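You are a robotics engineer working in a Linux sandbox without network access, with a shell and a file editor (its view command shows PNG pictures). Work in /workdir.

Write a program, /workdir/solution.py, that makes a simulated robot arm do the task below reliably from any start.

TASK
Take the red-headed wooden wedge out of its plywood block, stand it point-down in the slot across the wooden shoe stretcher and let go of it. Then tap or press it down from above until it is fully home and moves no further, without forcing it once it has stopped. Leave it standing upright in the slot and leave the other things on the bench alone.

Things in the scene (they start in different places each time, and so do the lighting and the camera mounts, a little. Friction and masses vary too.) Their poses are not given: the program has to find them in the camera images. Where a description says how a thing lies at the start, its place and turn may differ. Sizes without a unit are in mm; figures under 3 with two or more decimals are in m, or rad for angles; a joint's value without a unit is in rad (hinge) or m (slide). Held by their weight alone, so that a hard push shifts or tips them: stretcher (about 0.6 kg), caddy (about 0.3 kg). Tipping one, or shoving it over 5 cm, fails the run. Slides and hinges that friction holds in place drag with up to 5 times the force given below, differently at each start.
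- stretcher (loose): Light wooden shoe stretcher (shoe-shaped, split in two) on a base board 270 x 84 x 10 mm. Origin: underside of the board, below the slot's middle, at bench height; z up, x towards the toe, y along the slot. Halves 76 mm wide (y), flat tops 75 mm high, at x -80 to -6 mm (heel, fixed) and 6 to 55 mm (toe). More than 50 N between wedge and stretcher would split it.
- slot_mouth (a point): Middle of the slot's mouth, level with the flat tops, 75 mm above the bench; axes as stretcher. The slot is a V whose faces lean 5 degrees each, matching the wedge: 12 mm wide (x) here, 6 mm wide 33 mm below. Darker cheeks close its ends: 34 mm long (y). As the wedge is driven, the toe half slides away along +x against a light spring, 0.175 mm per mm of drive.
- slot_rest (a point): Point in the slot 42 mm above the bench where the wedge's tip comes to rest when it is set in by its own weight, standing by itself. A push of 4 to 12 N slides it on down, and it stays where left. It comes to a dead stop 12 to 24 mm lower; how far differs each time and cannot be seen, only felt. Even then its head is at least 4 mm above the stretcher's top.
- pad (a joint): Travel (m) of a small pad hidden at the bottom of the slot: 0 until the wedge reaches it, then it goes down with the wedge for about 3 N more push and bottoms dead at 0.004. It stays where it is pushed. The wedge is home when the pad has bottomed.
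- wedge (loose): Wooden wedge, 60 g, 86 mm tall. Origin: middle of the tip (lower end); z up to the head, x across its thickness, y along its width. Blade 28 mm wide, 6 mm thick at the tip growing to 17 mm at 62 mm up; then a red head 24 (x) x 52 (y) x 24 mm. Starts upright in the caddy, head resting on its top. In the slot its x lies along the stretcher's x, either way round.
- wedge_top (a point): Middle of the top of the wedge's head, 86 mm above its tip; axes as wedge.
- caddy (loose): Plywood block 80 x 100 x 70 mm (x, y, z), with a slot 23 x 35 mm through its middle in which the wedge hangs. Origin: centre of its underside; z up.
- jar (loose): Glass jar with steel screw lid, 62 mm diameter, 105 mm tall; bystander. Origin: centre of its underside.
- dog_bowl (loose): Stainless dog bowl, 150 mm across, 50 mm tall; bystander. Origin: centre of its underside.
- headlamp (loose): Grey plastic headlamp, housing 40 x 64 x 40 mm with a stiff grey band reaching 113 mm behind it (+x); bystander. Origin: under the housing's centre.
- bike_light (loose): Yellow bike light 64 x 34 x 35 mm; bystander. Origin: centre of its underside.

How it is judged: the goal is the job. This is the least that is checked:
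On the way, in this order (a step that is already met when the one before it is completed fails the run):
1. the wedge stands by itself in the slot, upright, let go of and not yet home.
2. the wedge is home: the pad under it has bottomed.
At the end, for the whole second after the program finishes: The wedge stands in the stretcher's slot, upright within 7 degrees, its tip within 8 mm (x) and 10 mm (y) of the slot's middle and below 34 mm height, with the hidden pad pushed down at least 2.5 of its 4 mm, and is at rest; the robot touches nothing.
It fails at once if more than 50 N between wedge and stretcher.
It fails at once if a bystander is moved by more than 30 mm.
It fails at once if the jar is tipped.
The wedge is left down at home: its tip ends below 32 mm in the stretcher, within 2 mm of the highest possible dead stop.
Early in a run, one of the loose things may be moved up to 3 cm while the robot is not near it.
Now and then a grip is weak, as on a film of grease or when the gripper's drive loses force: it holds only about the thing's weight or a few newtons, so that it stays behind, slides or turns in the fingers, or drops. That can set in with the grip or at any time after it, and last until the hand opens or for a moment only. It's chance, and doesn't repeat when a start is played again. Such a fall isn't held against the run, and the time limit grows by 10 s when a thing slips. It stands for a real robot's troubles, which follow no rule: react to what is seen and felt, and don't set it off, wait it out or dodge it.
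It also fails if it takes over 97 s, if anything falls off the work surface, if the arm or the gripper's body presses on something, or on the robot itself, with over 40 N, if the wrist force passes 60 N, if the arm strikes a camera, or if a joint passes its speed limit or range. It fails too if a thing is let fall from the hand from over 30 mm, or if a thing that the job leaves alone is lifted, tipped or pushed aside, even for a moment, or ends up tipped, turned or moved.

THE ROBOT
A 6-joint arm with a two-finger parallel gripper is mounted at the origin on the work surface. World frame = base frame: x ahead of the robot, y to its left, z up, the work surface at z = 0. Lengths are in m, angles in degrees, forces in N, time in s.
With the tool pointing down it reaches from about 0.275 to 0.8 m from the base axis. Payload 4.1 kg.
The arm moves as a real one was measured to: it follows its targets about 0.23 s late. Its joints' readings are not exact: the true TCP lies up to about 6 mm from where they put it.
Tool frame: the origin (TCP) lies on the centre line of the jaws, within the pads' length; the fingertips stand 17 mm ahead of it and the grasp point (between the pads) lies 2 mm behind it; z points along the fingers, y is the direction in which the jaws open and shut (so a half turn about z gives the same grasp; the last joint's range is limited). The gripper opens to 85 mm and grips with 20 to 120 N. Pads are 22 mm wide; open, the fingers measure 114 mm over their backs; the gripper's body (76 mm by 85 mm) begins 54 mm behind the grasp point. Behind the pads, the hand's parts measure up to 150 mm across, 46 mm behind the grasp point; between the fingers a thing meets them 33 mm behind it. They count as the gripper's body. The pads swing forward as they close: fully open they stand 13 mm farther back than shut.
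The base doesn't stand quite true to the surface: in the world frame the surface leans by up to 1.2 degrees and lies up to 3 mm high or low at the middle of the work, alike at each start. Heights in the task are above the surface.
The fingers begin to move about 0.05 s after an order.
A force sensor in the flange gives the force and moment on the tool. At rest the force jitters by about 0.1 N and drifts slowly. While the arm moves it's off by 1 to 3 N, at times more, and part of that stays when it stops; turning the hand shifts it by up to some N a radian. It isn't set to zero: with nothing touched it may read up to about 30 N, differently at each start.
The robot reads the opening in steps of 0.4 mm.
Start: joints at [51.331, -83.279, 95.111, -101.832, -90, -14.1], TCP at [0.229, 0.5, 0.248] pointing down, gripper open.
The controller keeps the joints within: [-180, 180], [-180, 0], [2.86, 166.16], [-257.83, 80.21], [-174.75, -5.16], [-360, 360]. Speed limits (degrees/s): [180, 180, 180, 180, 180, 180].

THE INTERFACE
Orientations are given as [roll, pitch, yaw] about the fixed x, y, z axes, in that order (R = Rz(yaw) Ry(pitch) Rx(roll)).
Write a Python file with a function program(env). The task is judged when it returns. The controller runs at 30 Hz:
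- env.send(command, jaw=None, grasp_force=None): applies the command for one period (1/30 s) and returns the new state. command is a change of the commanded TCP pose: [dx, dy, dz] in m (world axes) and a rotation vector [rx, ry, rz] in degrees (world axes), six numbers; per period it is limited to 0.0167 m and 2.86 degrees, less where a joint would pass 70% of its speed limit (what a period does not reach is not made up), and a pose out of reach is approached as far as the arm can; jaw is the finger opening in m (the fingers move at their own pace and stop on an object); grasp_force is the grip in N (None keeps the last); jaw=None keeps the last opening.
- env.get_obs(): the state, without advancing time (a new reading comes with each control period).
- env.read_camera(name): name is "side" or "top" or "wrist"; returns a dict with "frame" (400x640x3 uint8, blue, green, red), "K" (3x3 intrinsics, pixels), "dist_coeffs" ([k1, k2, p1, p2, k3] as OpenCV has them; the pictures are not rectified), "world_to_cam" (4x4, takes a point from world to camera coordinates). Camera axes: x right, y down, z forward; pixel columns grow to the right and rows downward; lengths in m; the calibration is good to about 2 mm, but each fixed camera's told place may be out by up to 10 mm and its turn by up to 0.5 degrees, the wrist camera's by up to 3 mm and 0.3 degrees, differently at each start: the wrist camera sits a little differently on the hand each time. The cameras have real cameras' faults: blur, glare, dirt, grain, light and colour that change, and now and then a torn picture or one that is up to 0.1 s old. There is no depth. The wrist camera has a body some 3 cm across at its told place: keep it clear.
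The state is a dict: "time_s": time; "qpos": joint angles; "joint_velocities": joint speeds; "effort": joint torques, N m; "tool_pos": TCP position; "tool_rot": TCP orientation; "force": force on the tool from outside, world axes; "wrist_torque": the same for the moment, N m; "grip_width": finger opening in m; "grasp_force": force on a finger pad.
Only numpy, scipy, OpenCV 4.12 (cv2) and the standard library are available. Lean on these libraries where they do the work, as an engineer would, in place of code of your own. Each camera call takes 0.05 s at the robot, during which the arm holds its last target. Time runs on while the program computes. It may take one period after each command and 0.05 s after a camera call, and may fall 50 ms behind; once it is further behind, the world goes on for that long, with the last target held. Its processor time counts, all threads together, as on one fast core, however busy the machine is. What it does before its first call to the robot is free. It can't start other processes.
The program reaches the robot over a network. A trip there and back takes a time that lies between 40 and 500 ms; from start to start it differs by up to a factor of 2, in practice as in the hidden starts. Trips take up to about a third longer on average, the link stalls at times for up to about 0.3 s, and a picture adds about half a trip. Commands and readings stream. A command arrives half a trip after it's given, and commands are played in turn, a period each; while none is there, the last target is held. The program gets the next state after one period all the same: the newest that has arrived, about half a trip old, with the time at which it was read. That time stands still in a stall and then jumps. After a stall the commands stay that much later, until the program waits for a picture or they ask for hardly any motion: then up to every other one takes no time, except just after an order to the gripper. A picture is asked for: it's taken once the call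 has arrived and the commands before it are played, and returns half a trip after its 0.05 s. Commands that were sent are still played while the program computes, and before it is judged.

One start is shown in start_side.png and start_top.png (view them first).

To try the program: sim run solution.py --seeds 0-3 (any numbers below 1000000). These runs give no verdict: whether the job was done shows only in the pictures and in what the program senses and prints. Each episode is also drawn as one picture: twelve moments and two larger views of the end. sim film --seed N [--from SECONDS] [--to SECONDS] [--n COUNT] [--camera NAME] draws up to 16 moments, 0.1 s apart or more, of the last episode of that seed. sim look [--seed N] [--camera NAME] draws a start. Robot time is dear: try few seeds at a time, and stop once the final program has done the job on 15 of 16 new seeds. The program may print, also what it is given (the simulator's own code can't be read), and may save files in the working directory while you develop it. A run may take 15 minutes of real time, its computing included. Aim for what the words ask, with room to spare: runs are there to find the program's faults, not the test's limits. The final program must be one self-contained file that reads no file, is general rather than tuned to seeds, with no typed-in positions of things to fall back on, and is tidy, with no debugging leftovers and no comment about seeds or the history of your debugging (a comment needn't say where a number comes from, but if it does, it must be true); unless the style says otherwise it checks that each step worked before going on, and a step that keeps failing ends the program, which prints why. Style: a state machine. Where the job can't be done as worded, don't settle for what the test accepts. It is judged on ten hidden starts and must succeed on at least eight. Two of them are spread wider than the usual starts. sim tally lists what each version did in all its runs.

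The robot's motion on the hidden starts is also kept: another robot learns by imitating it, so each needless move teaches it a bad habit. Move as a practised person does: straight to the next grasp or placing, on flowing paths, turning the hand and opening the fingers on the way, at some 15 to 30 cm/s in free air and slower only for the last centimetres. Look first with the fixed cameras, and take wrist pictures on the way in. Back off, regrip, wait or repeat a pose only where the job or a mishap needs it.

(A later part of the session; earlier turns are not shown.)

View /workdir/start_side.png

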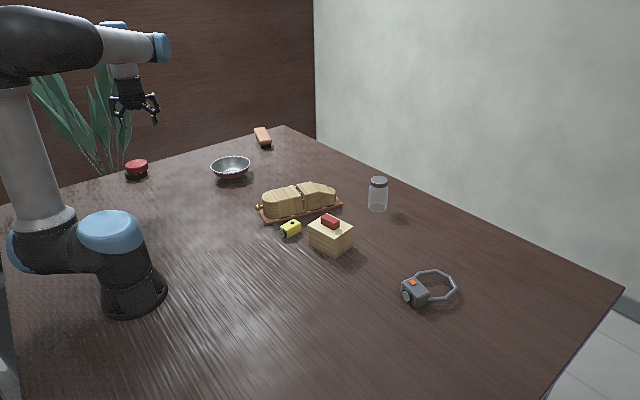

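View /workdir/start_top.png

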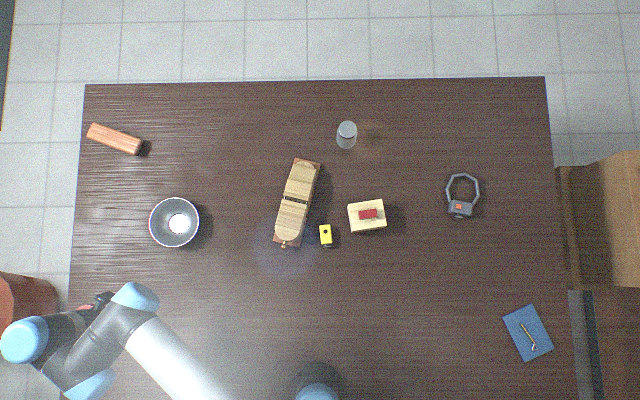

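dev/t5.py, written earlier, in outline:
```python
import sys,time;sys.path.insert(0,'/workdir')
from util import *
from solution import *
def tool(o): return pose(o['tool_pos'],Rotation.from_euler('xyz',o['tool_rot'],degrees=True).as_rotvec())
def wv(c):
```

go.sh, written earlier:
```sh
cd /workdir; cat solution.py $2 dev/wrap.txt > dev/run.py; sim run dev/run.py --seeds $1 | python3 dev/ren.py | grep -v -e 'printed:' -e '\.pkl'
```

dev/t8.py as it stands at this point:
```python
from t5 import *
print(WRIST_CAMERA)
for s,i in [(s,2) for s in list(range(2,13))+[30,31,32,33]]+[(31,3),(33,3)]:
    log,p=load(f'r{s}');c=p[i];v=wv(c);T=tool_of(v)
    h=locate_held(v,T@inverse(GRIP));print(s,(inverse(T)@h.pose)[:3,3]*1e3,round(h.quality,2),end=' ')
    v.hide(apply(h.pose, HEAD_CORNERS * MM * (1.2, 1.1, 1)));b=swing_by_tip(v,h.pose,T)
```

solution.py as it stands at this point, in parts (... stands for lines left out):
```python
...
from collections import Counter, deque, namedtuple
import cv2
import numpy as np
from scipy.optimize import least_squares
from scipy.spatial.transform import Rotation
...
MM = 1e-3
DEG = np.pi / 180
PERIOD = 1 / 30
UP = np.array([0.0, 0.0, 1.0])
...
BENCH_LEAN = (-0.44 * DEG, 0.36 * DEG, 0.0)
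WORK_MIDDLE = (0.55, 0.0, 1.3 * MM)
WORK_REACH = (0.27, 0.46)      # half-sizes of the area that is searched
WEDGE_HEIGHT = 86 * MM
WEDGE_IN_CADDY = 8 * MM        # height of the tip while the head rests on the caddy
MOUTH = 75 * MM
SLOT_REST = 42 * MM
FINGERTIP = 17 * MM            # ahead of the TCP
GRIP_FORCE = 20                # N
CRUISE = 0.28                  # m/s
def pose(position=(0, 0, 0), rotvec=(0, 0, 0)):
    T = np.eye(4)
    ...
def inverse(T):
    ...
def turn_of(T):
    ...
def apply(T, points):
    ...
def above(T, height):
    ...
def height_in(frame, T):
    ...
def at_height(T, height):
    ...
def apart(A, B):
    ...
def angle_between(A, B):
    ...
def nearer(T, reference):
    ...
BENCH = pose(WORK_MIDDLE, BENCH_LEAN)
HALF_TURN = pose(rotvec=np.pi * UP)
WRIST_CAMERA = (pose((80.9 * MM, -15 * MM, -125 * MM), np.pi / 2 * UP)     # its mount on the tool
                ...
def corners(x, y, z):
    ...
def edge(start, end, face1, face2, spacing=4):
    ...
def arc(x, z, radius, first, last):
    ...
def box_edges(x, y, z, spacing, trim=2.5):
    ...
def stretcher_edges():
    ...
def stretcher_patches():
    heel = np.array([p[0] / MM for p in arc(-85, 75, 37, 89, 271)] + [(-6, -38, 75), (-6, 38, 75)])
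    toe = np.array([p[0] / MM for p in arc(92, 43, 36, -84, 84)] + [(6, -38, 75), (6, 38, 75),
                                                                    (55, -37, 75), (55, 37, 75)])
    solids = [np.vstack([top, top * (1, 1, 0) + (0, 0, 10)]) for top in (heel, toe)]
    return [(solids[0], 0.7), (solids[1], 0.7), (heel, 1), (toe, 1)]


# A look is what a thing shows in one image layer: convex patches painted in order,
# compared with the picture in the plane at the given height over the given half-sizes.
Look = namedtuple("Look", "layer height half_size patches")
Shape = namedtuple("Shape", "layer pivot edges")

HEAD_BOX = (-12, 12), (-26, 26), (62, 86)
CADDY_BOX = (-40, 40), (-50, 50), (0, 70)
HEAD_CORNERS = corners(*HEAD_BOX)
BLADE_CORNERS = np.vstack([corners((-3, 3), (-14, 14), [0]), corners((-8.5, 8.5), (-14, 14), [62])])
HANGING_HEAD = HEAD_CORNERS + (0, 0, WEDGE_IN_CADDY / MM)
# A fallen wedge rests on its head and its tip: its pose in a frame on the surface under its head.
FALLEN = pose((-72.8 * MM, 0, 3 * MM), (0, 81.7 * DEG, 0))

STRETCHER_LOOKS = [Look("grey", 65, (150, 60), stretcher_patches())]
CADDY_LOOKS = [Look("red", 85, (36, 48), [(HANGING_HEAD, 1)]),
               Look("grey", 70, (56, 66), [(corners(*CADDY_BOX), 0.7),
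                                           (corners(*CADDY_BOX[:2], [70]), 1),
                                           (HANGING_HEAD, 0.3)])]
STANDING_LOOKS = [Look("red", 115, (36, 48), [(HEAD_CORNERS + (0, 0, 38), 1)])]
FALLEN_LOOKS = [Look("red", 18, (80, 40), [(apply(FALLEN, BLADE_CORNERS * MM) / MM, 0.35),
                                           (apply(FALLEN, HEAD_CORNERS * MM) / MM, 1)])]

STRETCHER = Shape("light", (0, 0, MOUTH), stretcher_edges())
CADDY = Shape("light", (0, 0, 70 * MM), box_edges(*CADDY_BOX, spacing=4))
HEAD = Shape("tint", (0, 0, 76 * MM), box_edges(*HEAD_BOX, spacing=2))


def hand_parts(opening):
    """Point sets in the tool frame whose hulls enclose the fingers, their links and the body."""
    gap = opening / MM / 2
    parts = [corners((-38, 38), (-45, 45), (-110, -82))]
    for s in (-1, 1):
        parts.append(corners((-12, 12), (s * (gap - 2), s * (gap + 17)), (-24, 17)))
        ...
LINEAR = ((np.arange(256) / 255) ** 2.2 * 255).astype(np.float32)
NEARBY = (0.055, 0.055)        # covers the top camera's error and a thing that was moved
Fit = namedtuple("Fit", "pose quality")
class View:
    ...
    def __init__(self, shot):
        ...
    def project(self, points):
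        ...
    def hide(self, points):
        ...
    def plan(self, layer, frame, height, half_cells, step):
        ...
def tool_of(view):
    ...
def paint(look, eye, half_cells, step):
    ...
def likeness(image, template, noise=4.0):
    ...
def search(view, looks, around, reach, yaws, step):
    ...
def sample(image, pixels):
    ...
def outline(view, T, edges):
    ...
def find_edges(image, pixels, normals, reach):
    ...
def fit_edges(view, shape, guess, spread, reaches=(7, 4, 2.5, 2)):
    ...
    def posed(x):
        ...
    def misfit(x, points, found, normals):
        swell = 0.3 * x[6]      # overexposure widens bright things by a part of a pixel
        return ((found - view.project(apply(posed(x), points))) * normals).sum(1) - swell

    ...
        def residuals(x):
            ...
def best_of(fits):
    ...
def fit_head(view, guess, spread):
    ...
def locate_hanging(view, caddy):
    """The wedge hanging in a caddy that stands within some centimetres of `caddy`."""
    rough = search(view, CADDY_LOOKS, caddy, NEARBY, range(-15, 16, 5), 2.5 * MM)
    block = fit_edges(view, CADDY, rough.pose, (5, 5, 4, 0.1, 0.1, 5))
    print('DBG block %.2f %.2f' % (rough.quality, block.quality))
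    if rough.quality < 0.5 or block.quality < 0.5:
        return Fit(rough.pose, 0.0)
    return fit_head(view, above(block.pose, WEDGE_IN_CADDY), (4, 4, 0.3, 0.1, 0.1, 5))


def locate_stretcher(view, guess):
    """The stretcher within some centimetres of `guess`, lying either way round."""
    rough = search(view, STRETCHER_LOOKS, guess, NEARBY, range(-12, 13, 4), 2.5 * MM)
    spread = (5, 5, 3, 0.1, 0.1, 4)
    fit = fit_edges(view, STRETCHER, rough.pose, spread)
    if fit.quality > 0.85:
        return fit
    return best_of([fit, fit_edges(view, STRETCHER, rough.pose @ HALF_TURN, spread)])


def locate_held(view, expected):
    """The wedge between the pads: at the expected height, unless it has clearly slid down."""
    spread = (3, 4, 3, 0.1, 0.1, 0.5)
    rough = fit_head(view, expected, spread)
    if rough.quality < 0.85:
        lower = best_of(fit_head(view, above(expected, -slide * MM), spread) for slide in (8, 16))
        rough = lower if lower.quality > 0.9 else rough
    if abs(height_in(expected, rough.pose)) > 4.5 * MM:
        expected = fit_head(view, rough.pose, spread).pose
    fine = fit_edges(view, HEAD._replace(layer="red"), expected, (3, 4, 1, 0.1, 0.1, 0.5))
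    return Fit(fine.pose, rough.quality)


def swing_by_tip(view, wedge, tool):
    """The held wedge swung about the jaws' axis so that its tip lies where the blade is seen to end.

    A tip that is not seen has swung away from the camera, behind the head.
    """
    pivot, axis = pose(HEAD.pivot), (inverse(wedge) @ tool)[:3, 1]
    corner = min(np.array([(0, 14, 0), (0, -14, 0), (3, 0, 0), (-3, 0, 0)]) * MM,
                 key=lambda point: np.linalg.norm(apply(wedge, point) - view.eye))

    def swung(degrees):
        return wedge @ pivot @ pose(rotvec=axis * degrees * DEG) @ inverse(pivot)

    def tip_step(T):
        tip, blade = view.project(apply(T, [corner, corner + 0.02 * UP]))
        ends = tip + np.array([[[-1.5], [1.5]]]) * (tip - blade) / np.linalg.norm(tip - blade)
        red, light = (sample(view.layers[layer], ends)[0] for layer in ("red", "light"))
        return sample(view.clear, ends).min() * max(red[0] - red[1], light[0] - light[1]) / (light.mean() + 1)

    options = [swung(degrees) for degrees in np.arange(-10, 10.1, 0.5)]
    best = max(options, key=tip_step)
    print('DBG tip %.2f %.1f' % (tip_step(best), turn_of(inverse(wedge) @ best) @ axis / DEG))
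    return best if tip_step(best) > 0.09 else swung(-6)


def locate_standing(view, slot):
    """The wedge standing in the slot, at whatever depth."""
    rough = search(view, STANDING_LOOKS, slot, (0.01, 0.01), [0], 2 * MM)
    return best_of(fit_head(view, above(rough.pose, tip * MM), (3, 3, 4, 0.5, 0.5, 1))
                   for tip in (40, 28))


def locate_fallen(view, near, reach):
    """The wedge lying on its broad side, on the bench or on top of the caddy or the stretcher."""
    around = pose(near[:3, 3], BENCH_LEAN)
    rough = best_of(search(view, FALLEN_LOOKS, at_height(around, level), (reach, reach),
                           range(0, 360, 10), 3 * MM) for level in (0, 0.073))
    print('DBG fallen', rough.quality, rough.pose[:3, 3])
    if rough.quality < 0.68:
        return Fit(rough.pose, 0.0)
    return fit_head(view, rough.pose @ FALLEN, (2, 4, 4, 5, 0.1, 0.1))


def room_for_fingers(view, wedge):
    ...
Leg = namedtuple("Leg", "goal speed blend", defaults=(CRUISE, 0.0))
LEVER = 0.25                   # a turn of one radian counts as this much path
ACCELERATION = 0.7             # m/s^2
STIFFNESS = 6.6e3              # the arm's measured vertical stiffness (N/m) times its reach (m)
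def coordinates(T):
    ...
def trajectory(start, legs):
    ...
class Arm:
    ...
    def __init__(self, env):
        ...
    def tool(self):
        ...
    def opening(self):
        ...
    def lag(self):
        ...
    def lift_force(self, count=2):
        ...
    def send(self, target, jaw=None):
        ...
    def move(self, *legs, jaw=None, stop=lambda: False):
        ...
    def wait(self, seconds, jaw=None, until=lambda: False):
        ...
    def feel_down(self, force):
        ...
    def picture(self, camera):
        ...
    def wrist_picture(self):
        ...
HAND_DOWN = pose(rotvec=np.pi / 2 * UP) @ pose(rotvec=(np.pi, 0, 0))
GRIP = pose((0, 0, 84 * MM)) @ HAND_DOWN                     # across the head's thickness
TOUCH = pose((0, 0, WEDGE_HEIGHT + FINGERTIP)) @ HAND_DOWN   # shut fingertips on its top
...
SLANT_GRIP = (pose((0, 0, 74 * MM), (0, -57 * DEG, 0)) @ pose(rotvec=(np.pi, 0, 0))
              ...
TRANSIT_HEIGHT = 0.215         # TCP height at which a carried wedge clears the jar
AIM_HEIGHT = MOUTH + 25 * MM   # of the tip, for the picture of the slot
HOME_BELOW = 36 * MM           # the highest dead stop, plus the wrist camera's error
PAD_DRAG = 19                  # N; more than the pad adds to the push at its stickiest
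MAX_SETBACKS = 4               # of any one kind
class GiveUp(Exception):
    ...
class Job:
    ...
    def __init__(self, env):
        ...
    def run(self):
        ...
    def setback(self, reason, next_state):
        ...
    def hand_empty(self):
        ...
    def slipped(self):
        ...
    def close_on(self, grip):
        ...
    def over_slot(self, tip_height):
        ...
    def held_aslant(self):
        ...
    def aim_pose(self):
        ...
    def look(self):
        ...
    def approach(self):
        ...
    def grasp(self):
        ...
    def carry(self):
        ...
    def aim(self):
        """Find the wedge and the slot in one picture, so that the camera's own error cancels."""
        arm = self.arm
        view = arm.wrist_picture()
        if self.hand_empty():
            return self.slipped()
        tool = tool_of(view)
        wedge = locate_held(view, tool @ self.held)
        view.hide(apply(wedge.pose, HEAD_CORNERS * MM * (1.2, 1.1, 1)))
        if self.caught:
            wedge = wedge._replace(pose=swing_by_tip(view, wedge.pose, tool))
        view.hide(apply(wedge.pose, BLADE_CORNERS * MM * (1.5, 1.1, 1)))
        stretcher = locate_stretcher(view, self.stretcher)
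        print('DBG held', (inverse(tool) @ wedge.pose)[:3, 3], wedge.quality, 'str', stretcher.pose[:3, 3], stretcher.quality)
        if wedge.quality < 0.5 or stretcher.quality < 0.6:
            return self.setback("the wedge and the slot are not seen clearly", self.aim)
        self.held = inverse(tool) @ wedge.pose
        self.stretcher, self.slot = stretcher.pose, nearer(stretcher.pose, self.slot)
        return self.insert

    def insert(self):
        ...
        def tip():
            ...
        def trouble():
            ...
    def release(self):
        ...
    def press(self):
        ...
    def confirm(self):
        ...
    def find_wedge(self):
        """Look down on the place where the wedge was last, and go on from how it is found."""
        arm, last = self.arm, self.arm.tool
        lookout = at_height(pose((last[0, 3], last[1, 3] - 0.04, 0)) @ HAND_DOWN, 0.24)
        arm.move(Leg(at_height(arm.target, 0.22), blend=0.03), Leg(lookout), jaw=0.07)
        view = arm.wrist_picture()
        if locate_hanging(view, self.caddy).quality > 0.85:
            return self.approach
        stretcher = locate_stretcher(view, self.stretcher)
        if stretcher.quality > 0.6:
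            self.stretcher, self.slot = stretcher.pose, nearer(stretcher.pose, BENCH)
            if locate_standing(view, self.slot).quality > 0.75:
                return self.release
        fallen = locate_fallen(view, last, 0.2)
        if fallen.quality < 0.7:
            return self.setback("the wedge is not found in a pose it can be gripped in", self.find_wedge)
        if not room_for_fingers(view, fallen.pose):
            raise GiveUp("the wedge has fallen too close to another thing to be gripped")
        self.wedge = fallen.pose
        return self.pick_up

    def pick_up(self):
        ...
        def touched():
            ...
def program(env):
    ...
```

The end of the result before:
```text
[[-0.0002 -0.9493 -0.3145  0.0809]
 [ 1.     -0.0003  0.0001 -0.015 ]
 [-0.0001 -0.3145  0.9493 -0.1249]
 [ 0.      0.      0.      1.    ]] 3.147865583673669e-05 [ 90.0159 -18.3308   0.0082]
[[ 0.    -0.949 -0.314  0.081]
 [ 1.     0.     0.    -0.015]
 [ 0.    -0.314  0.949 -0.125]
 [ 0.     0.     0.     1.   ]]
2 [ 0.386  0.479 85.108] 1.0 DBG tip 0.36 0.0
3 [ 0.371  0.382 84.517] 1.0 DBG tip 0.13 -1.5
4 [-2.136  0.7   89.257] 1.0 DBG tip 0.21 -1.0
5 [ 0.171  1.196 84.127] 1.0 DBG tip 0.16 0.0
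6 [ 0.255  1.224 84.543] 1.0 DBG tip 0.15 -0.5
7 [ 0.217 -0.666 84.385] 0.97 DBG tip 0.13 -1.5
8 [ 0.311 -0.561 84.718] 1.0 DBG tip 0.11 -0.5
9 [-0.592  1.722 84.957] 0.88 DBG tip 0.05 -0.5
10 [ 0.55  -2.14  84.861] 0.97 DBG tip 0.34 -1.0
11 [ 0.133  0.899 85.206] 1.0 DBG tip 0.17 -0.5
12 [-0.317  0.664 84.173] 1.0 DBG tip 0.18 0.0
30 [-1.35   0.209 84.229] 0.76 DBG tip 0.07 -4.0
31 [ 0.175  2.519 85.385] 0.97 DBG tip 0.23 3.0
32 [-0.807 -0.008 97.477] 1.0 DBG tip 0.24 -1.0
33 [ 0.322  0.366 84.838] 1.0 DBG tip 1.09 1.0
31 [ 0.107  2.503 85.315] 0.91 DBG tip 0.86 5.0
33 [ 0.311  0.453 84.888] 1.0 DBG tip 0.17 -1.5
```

```bash
cd /workdir; python3 - <<'E'
s=open('solution.py').read()
def between(a,b,new):
    global s
    i=s.index(a);j=s.index(b,i) if b else len(s)
    s=s[:i]+new+s[j:]
between('    if abs(height_in(expected','def swing_by_tip','''    # Shadows mislead a fit to the redness and backgrounds one to the tint: both must show a slide.
    slid = fit_edges(view, RED_HEAD, rough.pose, spread).pose
    if min(abs(height_in(expected, T)) for T in (rough.pose, slid)) > 4 * MM:
        expected = slid
    return Fit(fit_edges(view, RED_HEAD, expected, (3, 4, 1, 0.1, 0.1, 0.5)).pose, rough.quality)


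''')
s=s.replace('''spacing=2))
''','''spacing=2))
RED_HEAD = HEAD._replace(layer="red")
''',1)
open('solution.py','w').write(s)
E
cd dev; python3 t8.py | tail -17; cd ..; bash dev/go.sh 30 dev/sw1.txt;  bash dev/go.sh 22-23 dev/drop.txt; bash dev/go.sh 26-27 dev/drop.txt
```

```text
2 [ 0.386  0.479 85.108] 1.0 DBG tip 0.36 0.0
3 [ 0.371  0.382 84.517] 1.0 DBG tip 0.13 -1.5
4 [ 0.321  0.055 85.019] 1.0 DBG tip 0.20 -1.5
5 [ 0.171  1.196 84.127] 1.0 DBG tip 0.16 0.0
6 [ 0.255  1.224 84.543] 1.0 DBG tip 0.15 -0.5
7 [ 0.217 -0.666 84.385] 0.97 DBG tip 0.13 -1.5
8 [ 0.311 -0.561 84.718] 1.0 DBG tip 0.11 -0.5
9 [-0.592  1.722 84.957] 0.88 DBG tip 0.05 -0.5
10 [-1.211 -1.688 88.475] 0.97 DBG tip 0.34 -0.5
11 [ 0.133  0.899 85.206] 1.0 DBG tip 0.17 -0.5
12 [-0.317  0.664 84.173] 1.0 DBG tip 0.18 0.0
30 [-1.35   0.209 84.229] 0.76 DBG tip 0.07 -4.0
31 [ 0.175  2.519 85.385] 0.97 DBG tip 0.23 3.0
32 [-0.718 -0.003 97.434] 1.0 DBG tip 0.24 -1.0
33 [ 0.322  0.366 84.838] 1.0 DBG tip 1.09 1.0
31 [ 0.107  2.503 85.315] 0.91 DBG tip 0.86 5.0
33 [ 0.311  0.453 84.888] 1.0 DBG tip 0.17 -1.5
seed 30: ran (28.37 s, 0.46 s of it while the program computed)
  peaks (forces smoothed over 0.04 s; joint_speed as a share of its limit): {'wrist_N': 24.99, 'joint_speed': 0.23}
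    DBG look 0.8407507 0.88814527
    DBG block 0.87 1.00
    DBG wedge [ 0.49934242 -0.25681728  0.01155778] 1.0
    DBG held [-0.00052349  0.00046817  0.08424891] 1.0 str [ 6.47058303e-01  1.17259090e-01 -5.93232881e-05] 0.9076923076923077
    At 12.2 s the wedge caught on the slot's mouth.
    DBG tip 0.49 -0.5
    DBG held [-0.00133758  0.00056925  0.08444108] 0.9393939393939394 str [ 0.64710455  0.11743117 -0.0007642 ] 0.8235294117647058
    At 15.1 s the wedge caught on the slot's mouth.
    DBG tip 0.45 -3.5
    DBG held [-0.00595922  0.00058593  0.08444933] 0.8484848484848485 str [ 0.64712681  0.11757422 -0.00105577] 0.7884615384615384
    DBG stand [ 6.86981898e-05 -2.24073075e-03  3.80007421e-02] 0.9878048780487805
    DBG press 0.028813925701125384 23.258905744619668 23.146175353022937 r 0.6580142215529983
    The wedge stopped dead under 23 N, its tip 29 mm above the bench.
    DBG end [ 0.00030701 -0.00083989  0.02703362] 0.9710144927536232
    It stands in the slot: done.
seed 30 drawn, picture: /workdir/pics/film_48_30.png
1 run
seed 22: ran (42.26 s, 2.21 s of it while the program computed)
  peaks (forces smoothed over 0.04 s; joint_speed as a share of its limit): {'wrist_N': 3.49, 'joint_speed': 0.37}
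    DBG look 0.8493959 0.80581206
    DBG block 0.85 1.00
    DBG wedge [0.50705794 0.0643168  0.00828265] 0.9390243902439024
    drop at 54
    At 8.2 s the wedge slipped out of the fingers.
    DBG block 0.56 0.85
    DBG stand [-0.01000377  0.00599895  0.04      ] 0.0
    At 11.9 s the wedge is not seen standing in the slot.
    DBG block 0.50 0.81
    DBG fallen 0.7616383 [ 0.52407123 -0.1175655   0.07536938]
    DBG pick [0.00000000e+00 2.77555756e-17 0.00000000e+00] 0.0
    At 16.9 s the fallen wedge is not seen from close by.
    DBG block 0.56 0.79
    DBG stand [-0.01000912  0.00400498  0.04      ] 0.0
    At 22.0 s the wedge is not seen standing in the slot.
    DBG block 0.50 0.79
    DBG fallen 0.7658233 [ 0.52381152 -0.11755945  0.07537097]
    DBG pick [-2.77555756e-17  2.77555756e-17 -1.11022302e-16] 0.0
    At 27.1 s the fallen wedge is not seen from close by.
    DBG block 0.56 0.82
    DBG stand [-0.01000658  0.00401028  0.04      ] 0.0
    At 32.3 s the wedge is not seen standing in the slot.
    DBG block 0.50 0.79
    DBG fallen 0.7652613 [ 0.52388867 -0.11754386  0.07537036]
    At 34.1 s the wedge is not found in a pose it can be gripped in.
    DBG block 0.34 0.73
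    DBG fallen 0.7959964 [ 0.52142929 -0.10184167  0.07526523]
    At 35.8 s the wedge is not found in a pose it can be gripped in.
    DBG block 0.14 0.20
    DBG fallen 0.8147861 [ 0.52053315 -0.09117744  0.07518896]
    At 37.3 s the wedge is not found in a pose it can be gripped in.
    DBG block 0.05 0.36
    DBG fallen 0.8005767 [ 0.52013192 -0.08325958  0.07513068]
    At 38.9 s the wedge is not found in a pose it can be gripped in.
    DBG block 0.00 0.00
    DBG fallen 0.5965914 [ 0.52282625 -0.09597741  0.07521141]
    Giving up: the wedge is not found in a pose it can be gripped in.
seed 23: ran (42.78 s, 1.06 s of it while the program computed)
  peaks (forces smoothed over 0.04 s; joint_speed as a share of its limit): {'wrist_N': 5.97, 'joint_speed': 0.36}
    DBG look 0.9160254 0.91068137
    DBG block 0.84 1.00
    DBG wedge [ 0.4795282  -0.24568965  0.01961837] 0.8170731707317073
    drop at 44
    At 8.0 s the wedge slipped out of the fingers.
    DBG block 0.32 0.50
    DBG fallen 0.8755534 [ 0.63122854 -0.04202481  0.00111235]
    DBG room [0.0, 0.0, 0.0, 0.0]
    DBG pick [-0.00221616 -0.00560964  0.0001419 ] 0.5853658536585366
    At 13.6 s the fallen wedge is not seen from close by.
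    DBG block 0.25 0.48
    DBG fallen 0.8819188 [ 0.62899217 -0.03910582  0.00110398]
    DBG room [0.0, 0.0, 0.0, 0.0]
    DBG pick [-0.0023307  -0.00385875 -0.00118115] 0.5975609756097561
    At 20.4 s the fallen wedge is not seen from close by.
    DBG block 0.25 0.42
    DBG fallen 0.8948467 [ 0.6276438  -0.04166099  0.00113208]
    DBG room [0.0, 0.0, 0.0, 0.0]
    DBG pick [-0.00226921 -0.00488761 -0.00215546] 0.5853658536585366
    At 27.3 s the fallen wedge is not seen from close by.
    DBG block 0.25 0.48
    DBG fallen 0.89603204 [ 0.62777192 -0.04156938  0.00113057]
    DBG room [0.0, 0.0, 0.0, 0.0]
    DBG pick [-0.00249727 -0.00412013 -0.00283998] 0.5609756097560976
    At 34.2 s the fallen wedge is not seen from close by.
    DBG block 0.24 0.50
    DBG fallen 0.8850782 [ 0.62785634 -0.04189357  0.00113253]
    DBG room [0.0, 0.0, 0.0, 0.0]
    DBG pick [-0.00204161 -0.00517094 -0.00253845] 0.5975609756097561
    Giving up: the fallen wedge is not seen from close by.
seed 22 drawn, picture: /workdir/pics/film_50_22.png
seed 23 drawn, picture: /workdir/pics/film_50_23.png
2 run
seed 26: ran (11.57 s, 0.33 s of it while the program computed)
  peaks (forces smoothed over 0.04 s; joint_speed as a share of its limit): {'wrist_N': 5.35, 'joint_speed': 0.19}
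    DBG look 0.90164584 0.91643524
    DBG block 0.85 0.94
    DBG wedge [ 0.65052462 -0.13864563  0.01131417] 1.0
    drop at 52
    At 8.2 s the wedge slipped out of the fingers.
    DBG block 0.33 0.94
    DBG fallen 0.6947814 [0.50782462 0.05788469 0.00112047]
    DBG room [0.0, 0.0, 0.43, 0.92]
    Giving up: the wedge has fallen too close to another thing to be gripped.
seed 27: ran (10.32 s, 0.38 s of it while the program computed)
  peaks (forces smoothed over 0.04 s; joint_speed as a share of its limit): {'wrist_N': 11.72, 'joint_speed': 0.27}
    DBG look 0.88439965 0.90456975
    DBG block 0.77 1.00
    DBG wedge [0.49084047 0.07381792 0.00926907] 0.8780487804878049
    drop at 38
    At 7.1 s the wedge slipped out of the fingers.
    DBG block 0.63 0.81
    DBG fallen 0.6852613 [ 0.48845209 -0.0983037   0.00244167]
    DBG room [0.23, 0.25, 0.55, 0.9]
    Giving up: the wedge has fallen too close to another thing to be gripped.
seed 26 drawn, picture: /workdir/pics/film_52_26.png
seed 27 drawn, picture: /workdir/pics/film_52_27.png
2 run
```

```bash
cd /workdir/dev; cat > t11.py <<'E'
from t5 import *
ims=[]
for s in (23,27,22):
    log,p=load(f'r{s}');v=wv(p[1]);T=tool_of(v)
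    rough=search(v,CADDY_LOOKS,at_height(T@inverse(GRIP),0),NEARBY,range(-15,16,5),.0025);b=fit_edges(v,CADDY,rough.pose,(5,5,4,.1,.1,5))
    h=locate_hanging(v,at_height(T@inverse(GRIP),0));print(s,rough.pose[:3,3],b.pose[:3,3],h.pose[:3,3],b.quality,h.quality)
    ims.append(draw(p[1],v,[(b.pose,CADDY),(h.pose,HEAD)],(240,130,440,310)))
for s,i in ((23,3),(22,2),(22,5),(26,2),(27,2),(23,2)):
    log,p=load(f'r{s}');v=wv(p[i]);ims.append(draw(p[i],v,[],(190,70,490,340),2))
cv2.imwrite('m.png',grid(ims,3))
E
python3 t11.py
```

View /workdir/dev/m.png

```text
DBG block 0.84 1.00
23 [ 0.479 -0.247  0.004] [ 0.479 -0.245  0.012] [ 0.48  -0.246  0.02 ] 1.0 0.8170731707317073
DBG block 0.78 1.00
27 [0.491 0.075 0.001] [0.49  0.075 0.001] [0.491 0.074 0.009] 1.0 0.8780487804878049
DBG block 0.85 1.00
22 [0.507 0.065 0.001] [0.506 0.064 0.   ] [0.507 0.064 0.008] 1.0 0.9390243902439024
```

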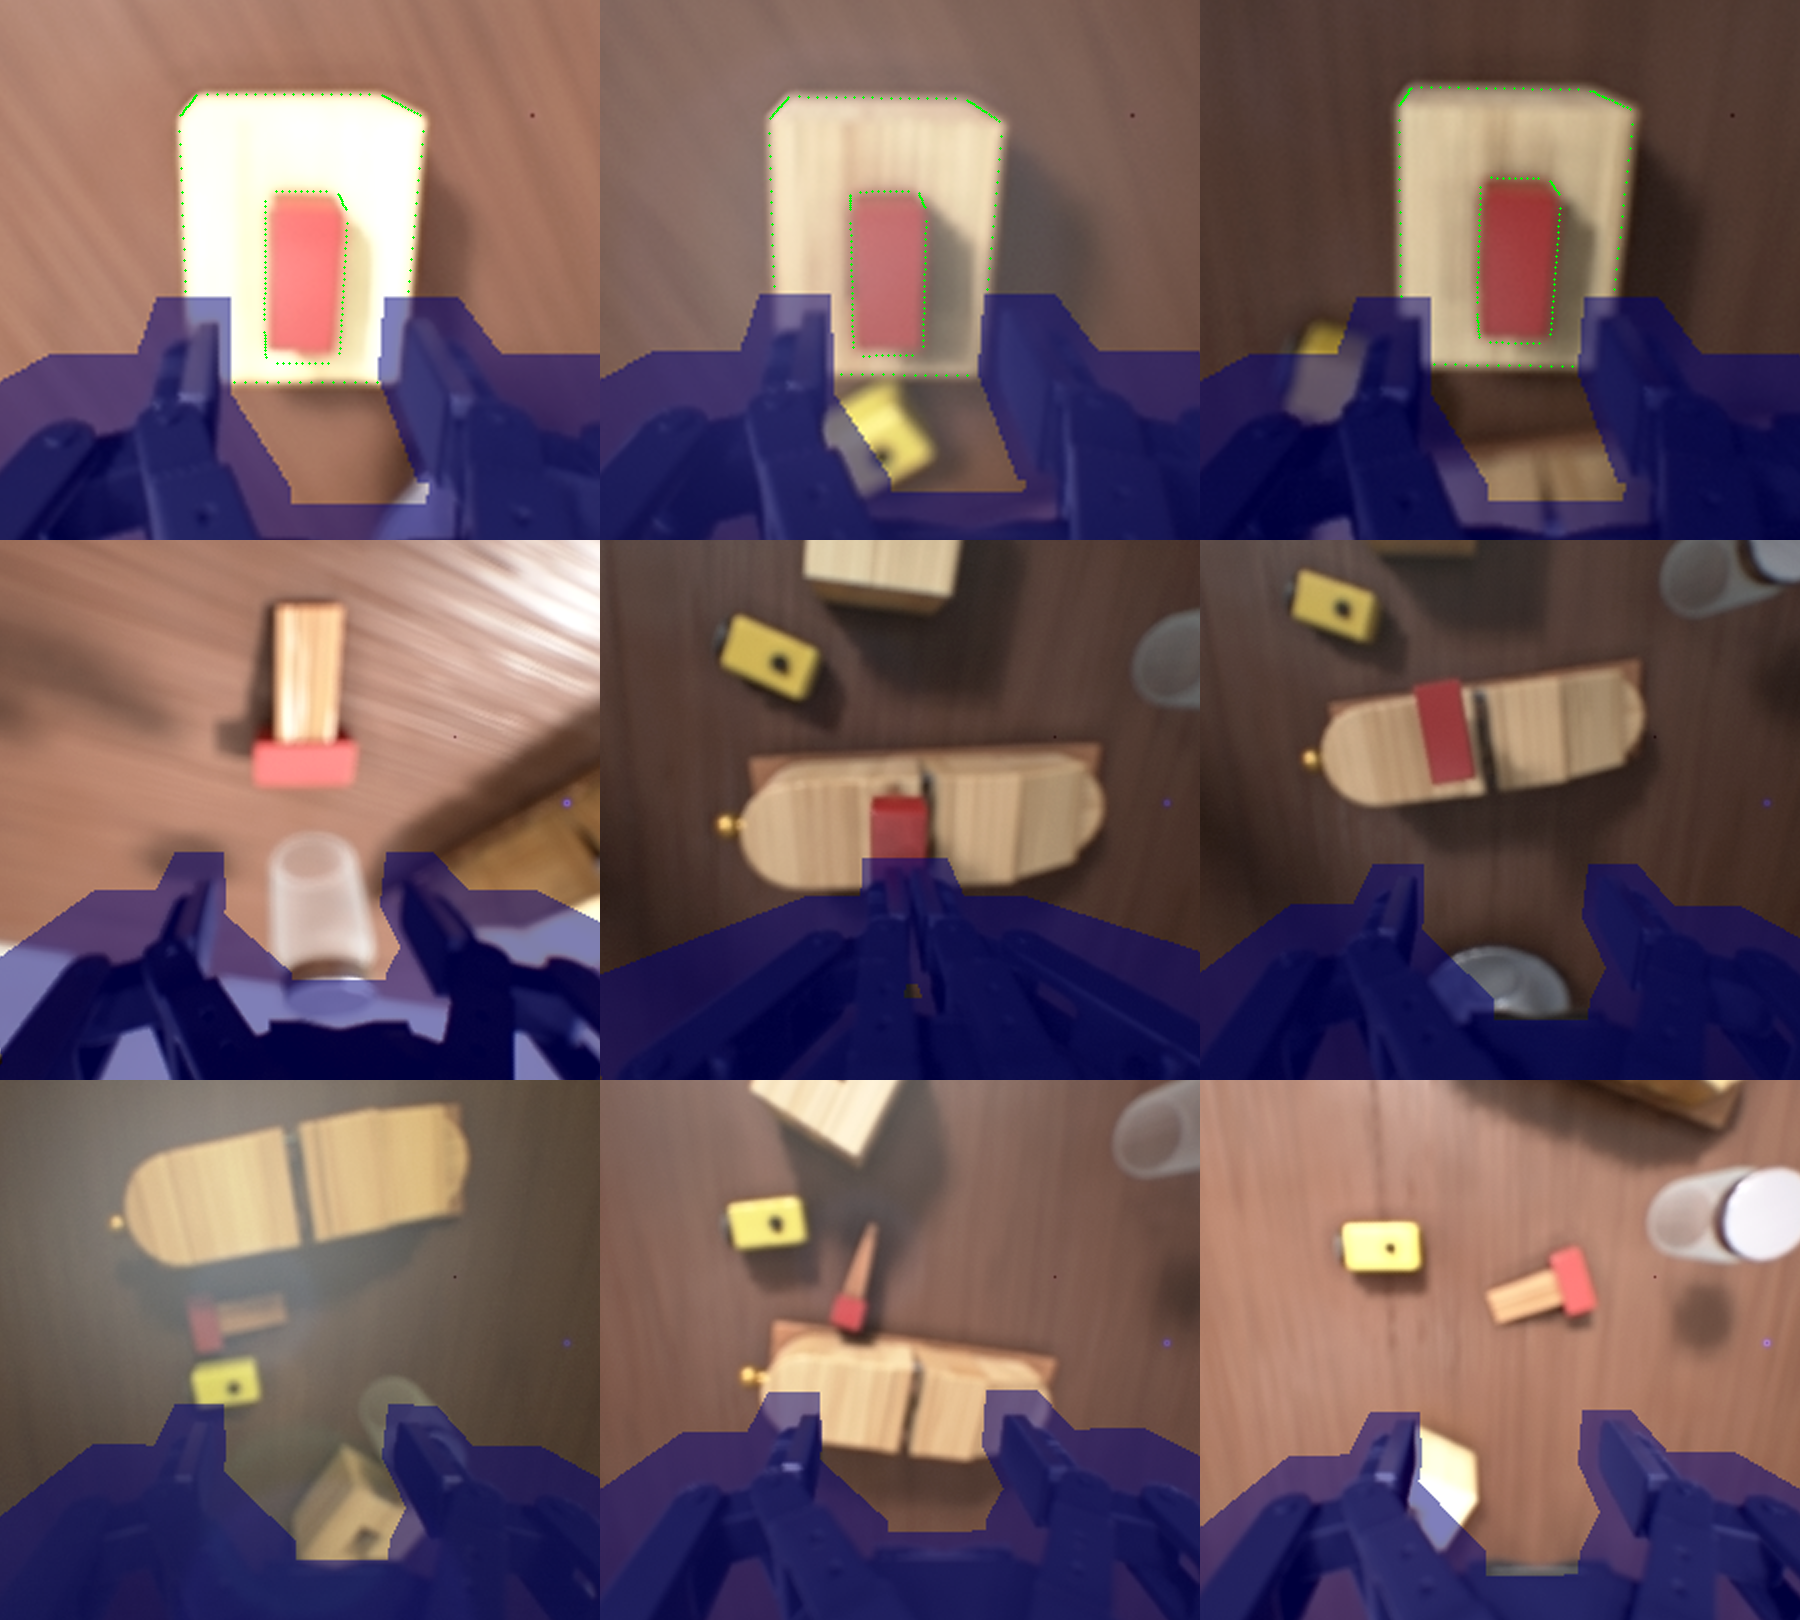

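```bash
cd /workdir; python3 - <<'E'
s=open('solution.py').read()
def rep(a,b,n=1):
    global s
    assert a in s,a
    s=s.replace(a,b,n)
def between(a,b,new):
    global s
    i=s.index(a);j=s.index(b,i) if b else len(s)
    s=s[:i]+new+s[j:]
rep("swell = 0.3 * x[6]      # overexposure widens bright things by a part of a pixel","swell = x[6]    # overexposure widens bright things by a pixel or so")
rep("rough.pose, (5, 5, 4, 0.1, 0.1, 5))","rough.pose, (5, 5, 1, 0.1, 0.1, 5))")
rep("spread = (5, 5, 3, 0.1, 0.1, 4)","spread = (5, 5, 1.5, 0.1, 0.1, 4)")
rep('RED_HEAD = HEAD._replace(layer="red")\n','')
between('def locate_held','def swing_by_tip','''def locate_held(view, tool, held):
    """The wedge between the pads, in which it may have slid down.

    Along the jaws' axis the camera's own error shows. Across it the error has cancelled,
    since the same camera placed the grip.
    """
    spread = (*(0.8 + 2.2 * np.abs(held[1, :2])), 2.5, 0.1, 0.1, 0.5)
    expected = tool @ held
    fit = fit_head(view, expected, spread)
    if fit.quality < 0.8:
        lower = best_of(fit_head(view, above(expected, -slide * MM), spread) for slide in (8, 16))
        fit = lower if lower.quality > max(0.8, fit.quality + 0.1) else fit
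    slide = height_in(expected, fit.pose)
    return fit_head(view, above(expected, slide), spread) if abs(slide) > 3 * MM else fit


''')
between('def locate_standing','def locate_fallen','''def locate_standing(view, slot, tips=(40, 28), reach=0.006):
    """The wedge standing upright within `reach` of the slot, its tip near one of `tips` (mm)."""
    fits = []
    for tip in tips:
        rough = search(view, STANDING_LOOKS, above(slot, tip * MM), (reach, reach), [0], 2 * MM)
        fit = fit_head(view, rough.pose, (3, 3, 2, 0.5, 0.5, 2))
        fits.append(fit if abs(height_in(rough.pose, fit.pose)) < 8 * MM else Fit(fit.pose, 0.0))
    return best_of(fits)


''')
rep('Look("red", 115, (36, 48), [(HEAD_CORNERS + (0, 0, 38), 1)])','Look("red", 77, (36, 48), [(HEAD_CORNERS, 1)])')
rep("locate_held(view, tool @ self.held)","locate_held(view, tool, self.held)")
rep("rough.quality < 0.68","rough.quality < 0.72")
rep('''            if locate_standing(view, self.slot).quality > 0.75:
                return self.release
''','''            in_slot = locate_standing(view, self.slot)
            on_top = locate_standing(view, self.slot, [MOUTH / MM], 0.05)
            print('DBG upright', in_slot.quality, on_top.quality)
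            if in_slot.quality > max(0.8, on_top.quality):
                return self.release
            if on_top.quality > 0.8:
                self.wedge = on_top.pose
                return self.grasp
''')
open('solution.py','w').write(s)
E
cd dev; sed -i 's/locate_held(v,T@inverse(GRIP))/locate_held(v,T,inverse(GRIP))/' t8.py; python3 t8.py | tail -17; cat > t12.py <<'E'
from t5 import *
import builtins,solution
solution.print=lambda *a,**k:None
for s in list(range(2,13))+list(range(20,28))+[30,31,32,33]:
    log,p=load(f'r{s}');v=wv(p[1]);T=tool_of(v)
    h=locate_hanging(v,at_height(T@inverse(GRIP),0));out='%d hang z %.1f q %.2f'%(s,height_in(BENCH,h.pose)*1e3-8,h.quality)
    if not 20<=s<30:
        v=wv(p[2]);T=tool_of(v);w=locate_held(v,T,inverse(GRIP));v.hide(apply(w.pose, HEAD_CORNERS * MM * (1.2, 1.1, 1)));v.hide(apply(w.pose, BLADE_CORNERS * MM * (1.5, 1.1, 1)))
        S=locate_stretcher(v,at_height(T@inverse(GRIP),0));out+=' | str z %.1f q %.2f'%(height_in(BENCH,S.pose)*1e3,S.quality)
        for c in p[-2:]:
            v=wv(c);f=locate_standing(v,S.pose);S2=locate_stretcher(v,S.pose);out+=' | stand %s q %.2f dS %s'%(((inverse(S.pose)@f.pose)[:3,3]*1e3).round(1),f.quality,((inverse(S.pose)@S2.pose@pose((0,0,.075)))[:3,3]*1e3-(0,0,75)).round(1))
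    print(out)
log,p=load('r22');v=wv(p[5]);S=locate_stretcher(v,search(View(p[0]),STRETCHER_LOOKS,BENCH,WORK_REACH,range(-90,90,6),.005).pose)
print(S.quality,locate_standing(v,S.pose).quality,locate_standing(v,S.pose,[75],.05))
E
python3 t12.py
```

```text
2 [ 0.177  0.482 85.665] 1.0 DBG tip 0.35 0.0
3 [ 0.317  0.406 84.874] 1.0 DBG tip 0.13 -1.0
4 [-0.013  0.388 86.078] 1.0 DBG tip 0.21 -1.5
5 [-0.033  1.177 84.412] 1.0 DBG tip 0.16 0.0
6 [ 0.003  1.431 85.073] 0.97 DBG tip 0.14 -0.5
7 [-0.096 -0.678 85.122] 0.94 DBG tip 0.13 -1.5
8 [ 0.134 -0.695 84.33 ] 1.0 DBG tip 0.11 0.0
9 [-0.02   1.648 84.336] 1.0 DBG tip 0.05 -1.0
10 [-0.022 -1.815 85.568] 0.94 DBG tip 0.33 -0.5
11 [-0.076  0.947 85.131] 1.0 DBG tip 0.17 -0.5
12 [-0.088  0.127 84.01 ] 1.0 DBG tip 0.19 -0.0
30 [-0.227  0.613 84.588] 1.0 DBG tip 0.06 3.5
31 [ 0.218  2.609 85.056] 0.97 DBG tip 0.22 3.0
32 [ 0.294  0.129 94.98 ] 1.0 DBG tip 0.23 -1.5
33 [ 0.02   0.204 85.349] 0.97 DBG tip 1.06 1.0
31 [ 0.195  2.619 85.022] 0.97 DBG tip 0.86 5.0
33 [ 0.001  0.365 85.383] 1.0 DBG tip 0.18 -1.5
2 hang z 0.3 q 1.00 | str z -0.6 q 1.00 | stand [ 0.5  1.  41. ] q 1.00 dS [ 0.2 -0.1 -0. ] | stand [ 0.6  5.5 39.8] q 1.00 dS [1.2 0.8 1.3]
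3 hang z 0.4 q 1.00 | str z 0.8 q 1.00 | stand [ 0.4  0.3 41.6] q 0.90 dS [-1.2  0.2  0.5] | stand [ 0.1  3.2 27.8] q 1.00 dS [-0.4  1.1  3.1]
4 hang z 0.2 q 1.00 | str z -1.7 q 1.00 | stand [ 0.5 -0.  40.3] q 0.98 dS [-0.5 -0.9 -1.3] | stand [ 1.2  1.6 28.2] q 0.98 dS [0.6 0.1 0.9]
5 hang z 0.2 q 0.98 | str z -1.8 q 0.96 | stand [-0.9  1.4 40.7] q 0.99 dS [-1.5 -0.1  0.4] | stand [-0.1  0.4 28. ] q 0.98 dS [-0.7  0.4  1.6]
6 hang z 0.4 q 1.00 | str z 1.1 q 0.93 | stand [ 0.2 -0.8 39.4] q 0.95 dS [-1.8 -0.6  1.1] | stand [ 0.3  4.5 39.7] q 1.00 dS [-1.9 -0.6  2.1]
7 hang z 0.4 q 1.00 | str z -0.2 q 1.00 | stand [ 1.  -0.9 40.7] q 1.00 dS [-0.3  0.2  0.4] | stand [ 0.5  3.8 39.8] q 1.00 dS [-0.9  0.4  2.1]
8 hang z 0.5 q 1.00 | str z 1.2 q 1.00 | stand [-0.2  0.5 41. ] q 0.98 dS [-0.1  0.  -0. ] | stand [ 0.1  2.7 28. ] q 0.98 dS [0.6 0.6 1.7]
9 hang z -0.0 q 0.89 | str z 0.5 q 0.97 | stand [-0.   1.  40.4] q 0.98 dS [-0.7 -0.3 -0.3] | stand [ 0.9  0.2 28.1] q 1.00 dS [-0.   0.2  0.7]
10 hang z 0.2 q 1.00 | str z -0.4 q 0.98 | stand [-0.   0.2 39.5] q 1.00 dS [-1.  -0.5 -1.3] | stand [ 0.2  3.1 27.9] q 1.00 dS [-0.3  0.7  1.7]
11 hang z 0.2 q 0.98 | str z -0.5 q 0.99 | stand [ 0.   0.2 41. ] q 0.90 dS [-0.2 -0.2  0. ] | stand [ 0.3  4.4 39.6] q 0.98 dS [1.2 0.5 1.5]
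12 hang z 0.3 q 1.00 | str z 0.5 q 0.93 | stand [-0.8  1.5 40.6] q 1.00 dS [-1.3  0.1  1.6] | stand [-0.9  4.6 39.8] q 0.97 dS [-0.5  0.5  1.5]
20 hang z 0.4 q 1.00
21 hang z 0.2 q 0.90
22 hang z 0.1 q 0.95
23 hang z 0.4 q 0.95
24 hang z 0.3 q 0.85
25 hang z 0.2 q 0.98
26 hang z 0.3 q 0.97
27 hang z 0.1 q 0.91
30 hang z 0.0 q 1.00 | str z 0.2 q 0.91 | stand [-0.3 -0.5 39.9] q 0.96 dS [ 0.5  0.3 -1. ] | stand [ 0.2  0.1 28.1] q 0.97 dS [1.  0.8 0.6]
31 hang z 0.4 q 1.00 | str z -0.8 q 0.95 | stand [ 0.2  0.8 41. ] q 1.00 dS [0.3 0.4 1.6] | stand [ 0.5  2.6 28.3] q 0.99 dS [1.3 0.8 3.9]
32 hang z 0.3 q 1.00 | str z 0.7 q 0.95 | stand [ 0.6 -1.2 40.8] q 0.99 dS [ 0.   0.  -0.1] | stand [ 1.5 -0.9 28. ] q 1.00 dS [1.1 1.  1.4]
33 hang z 0.3 q 0.98 | str z -0.9 q 0.99 | stand [ 0.4  0.5 40.2] q 0.98 dS [-0.2 -0.6  0.6] | stand [ 1.1  2.  28.1] q 0.97 dS [-3.  -1.3  0.2]
0.9470198675496688 0.0 Fit(pose=array([[ 0.985, -0.171,  0.007,  0.527],
       [ 0.171,  0.985,  0.01 , -0.109],
       [-0.008, -0.008,  1.   ,  0.076],
       [ 0.   ,  0.   ,  0.   ,  1.   ]]), quality=np.float64(0.9146341463414634))
```

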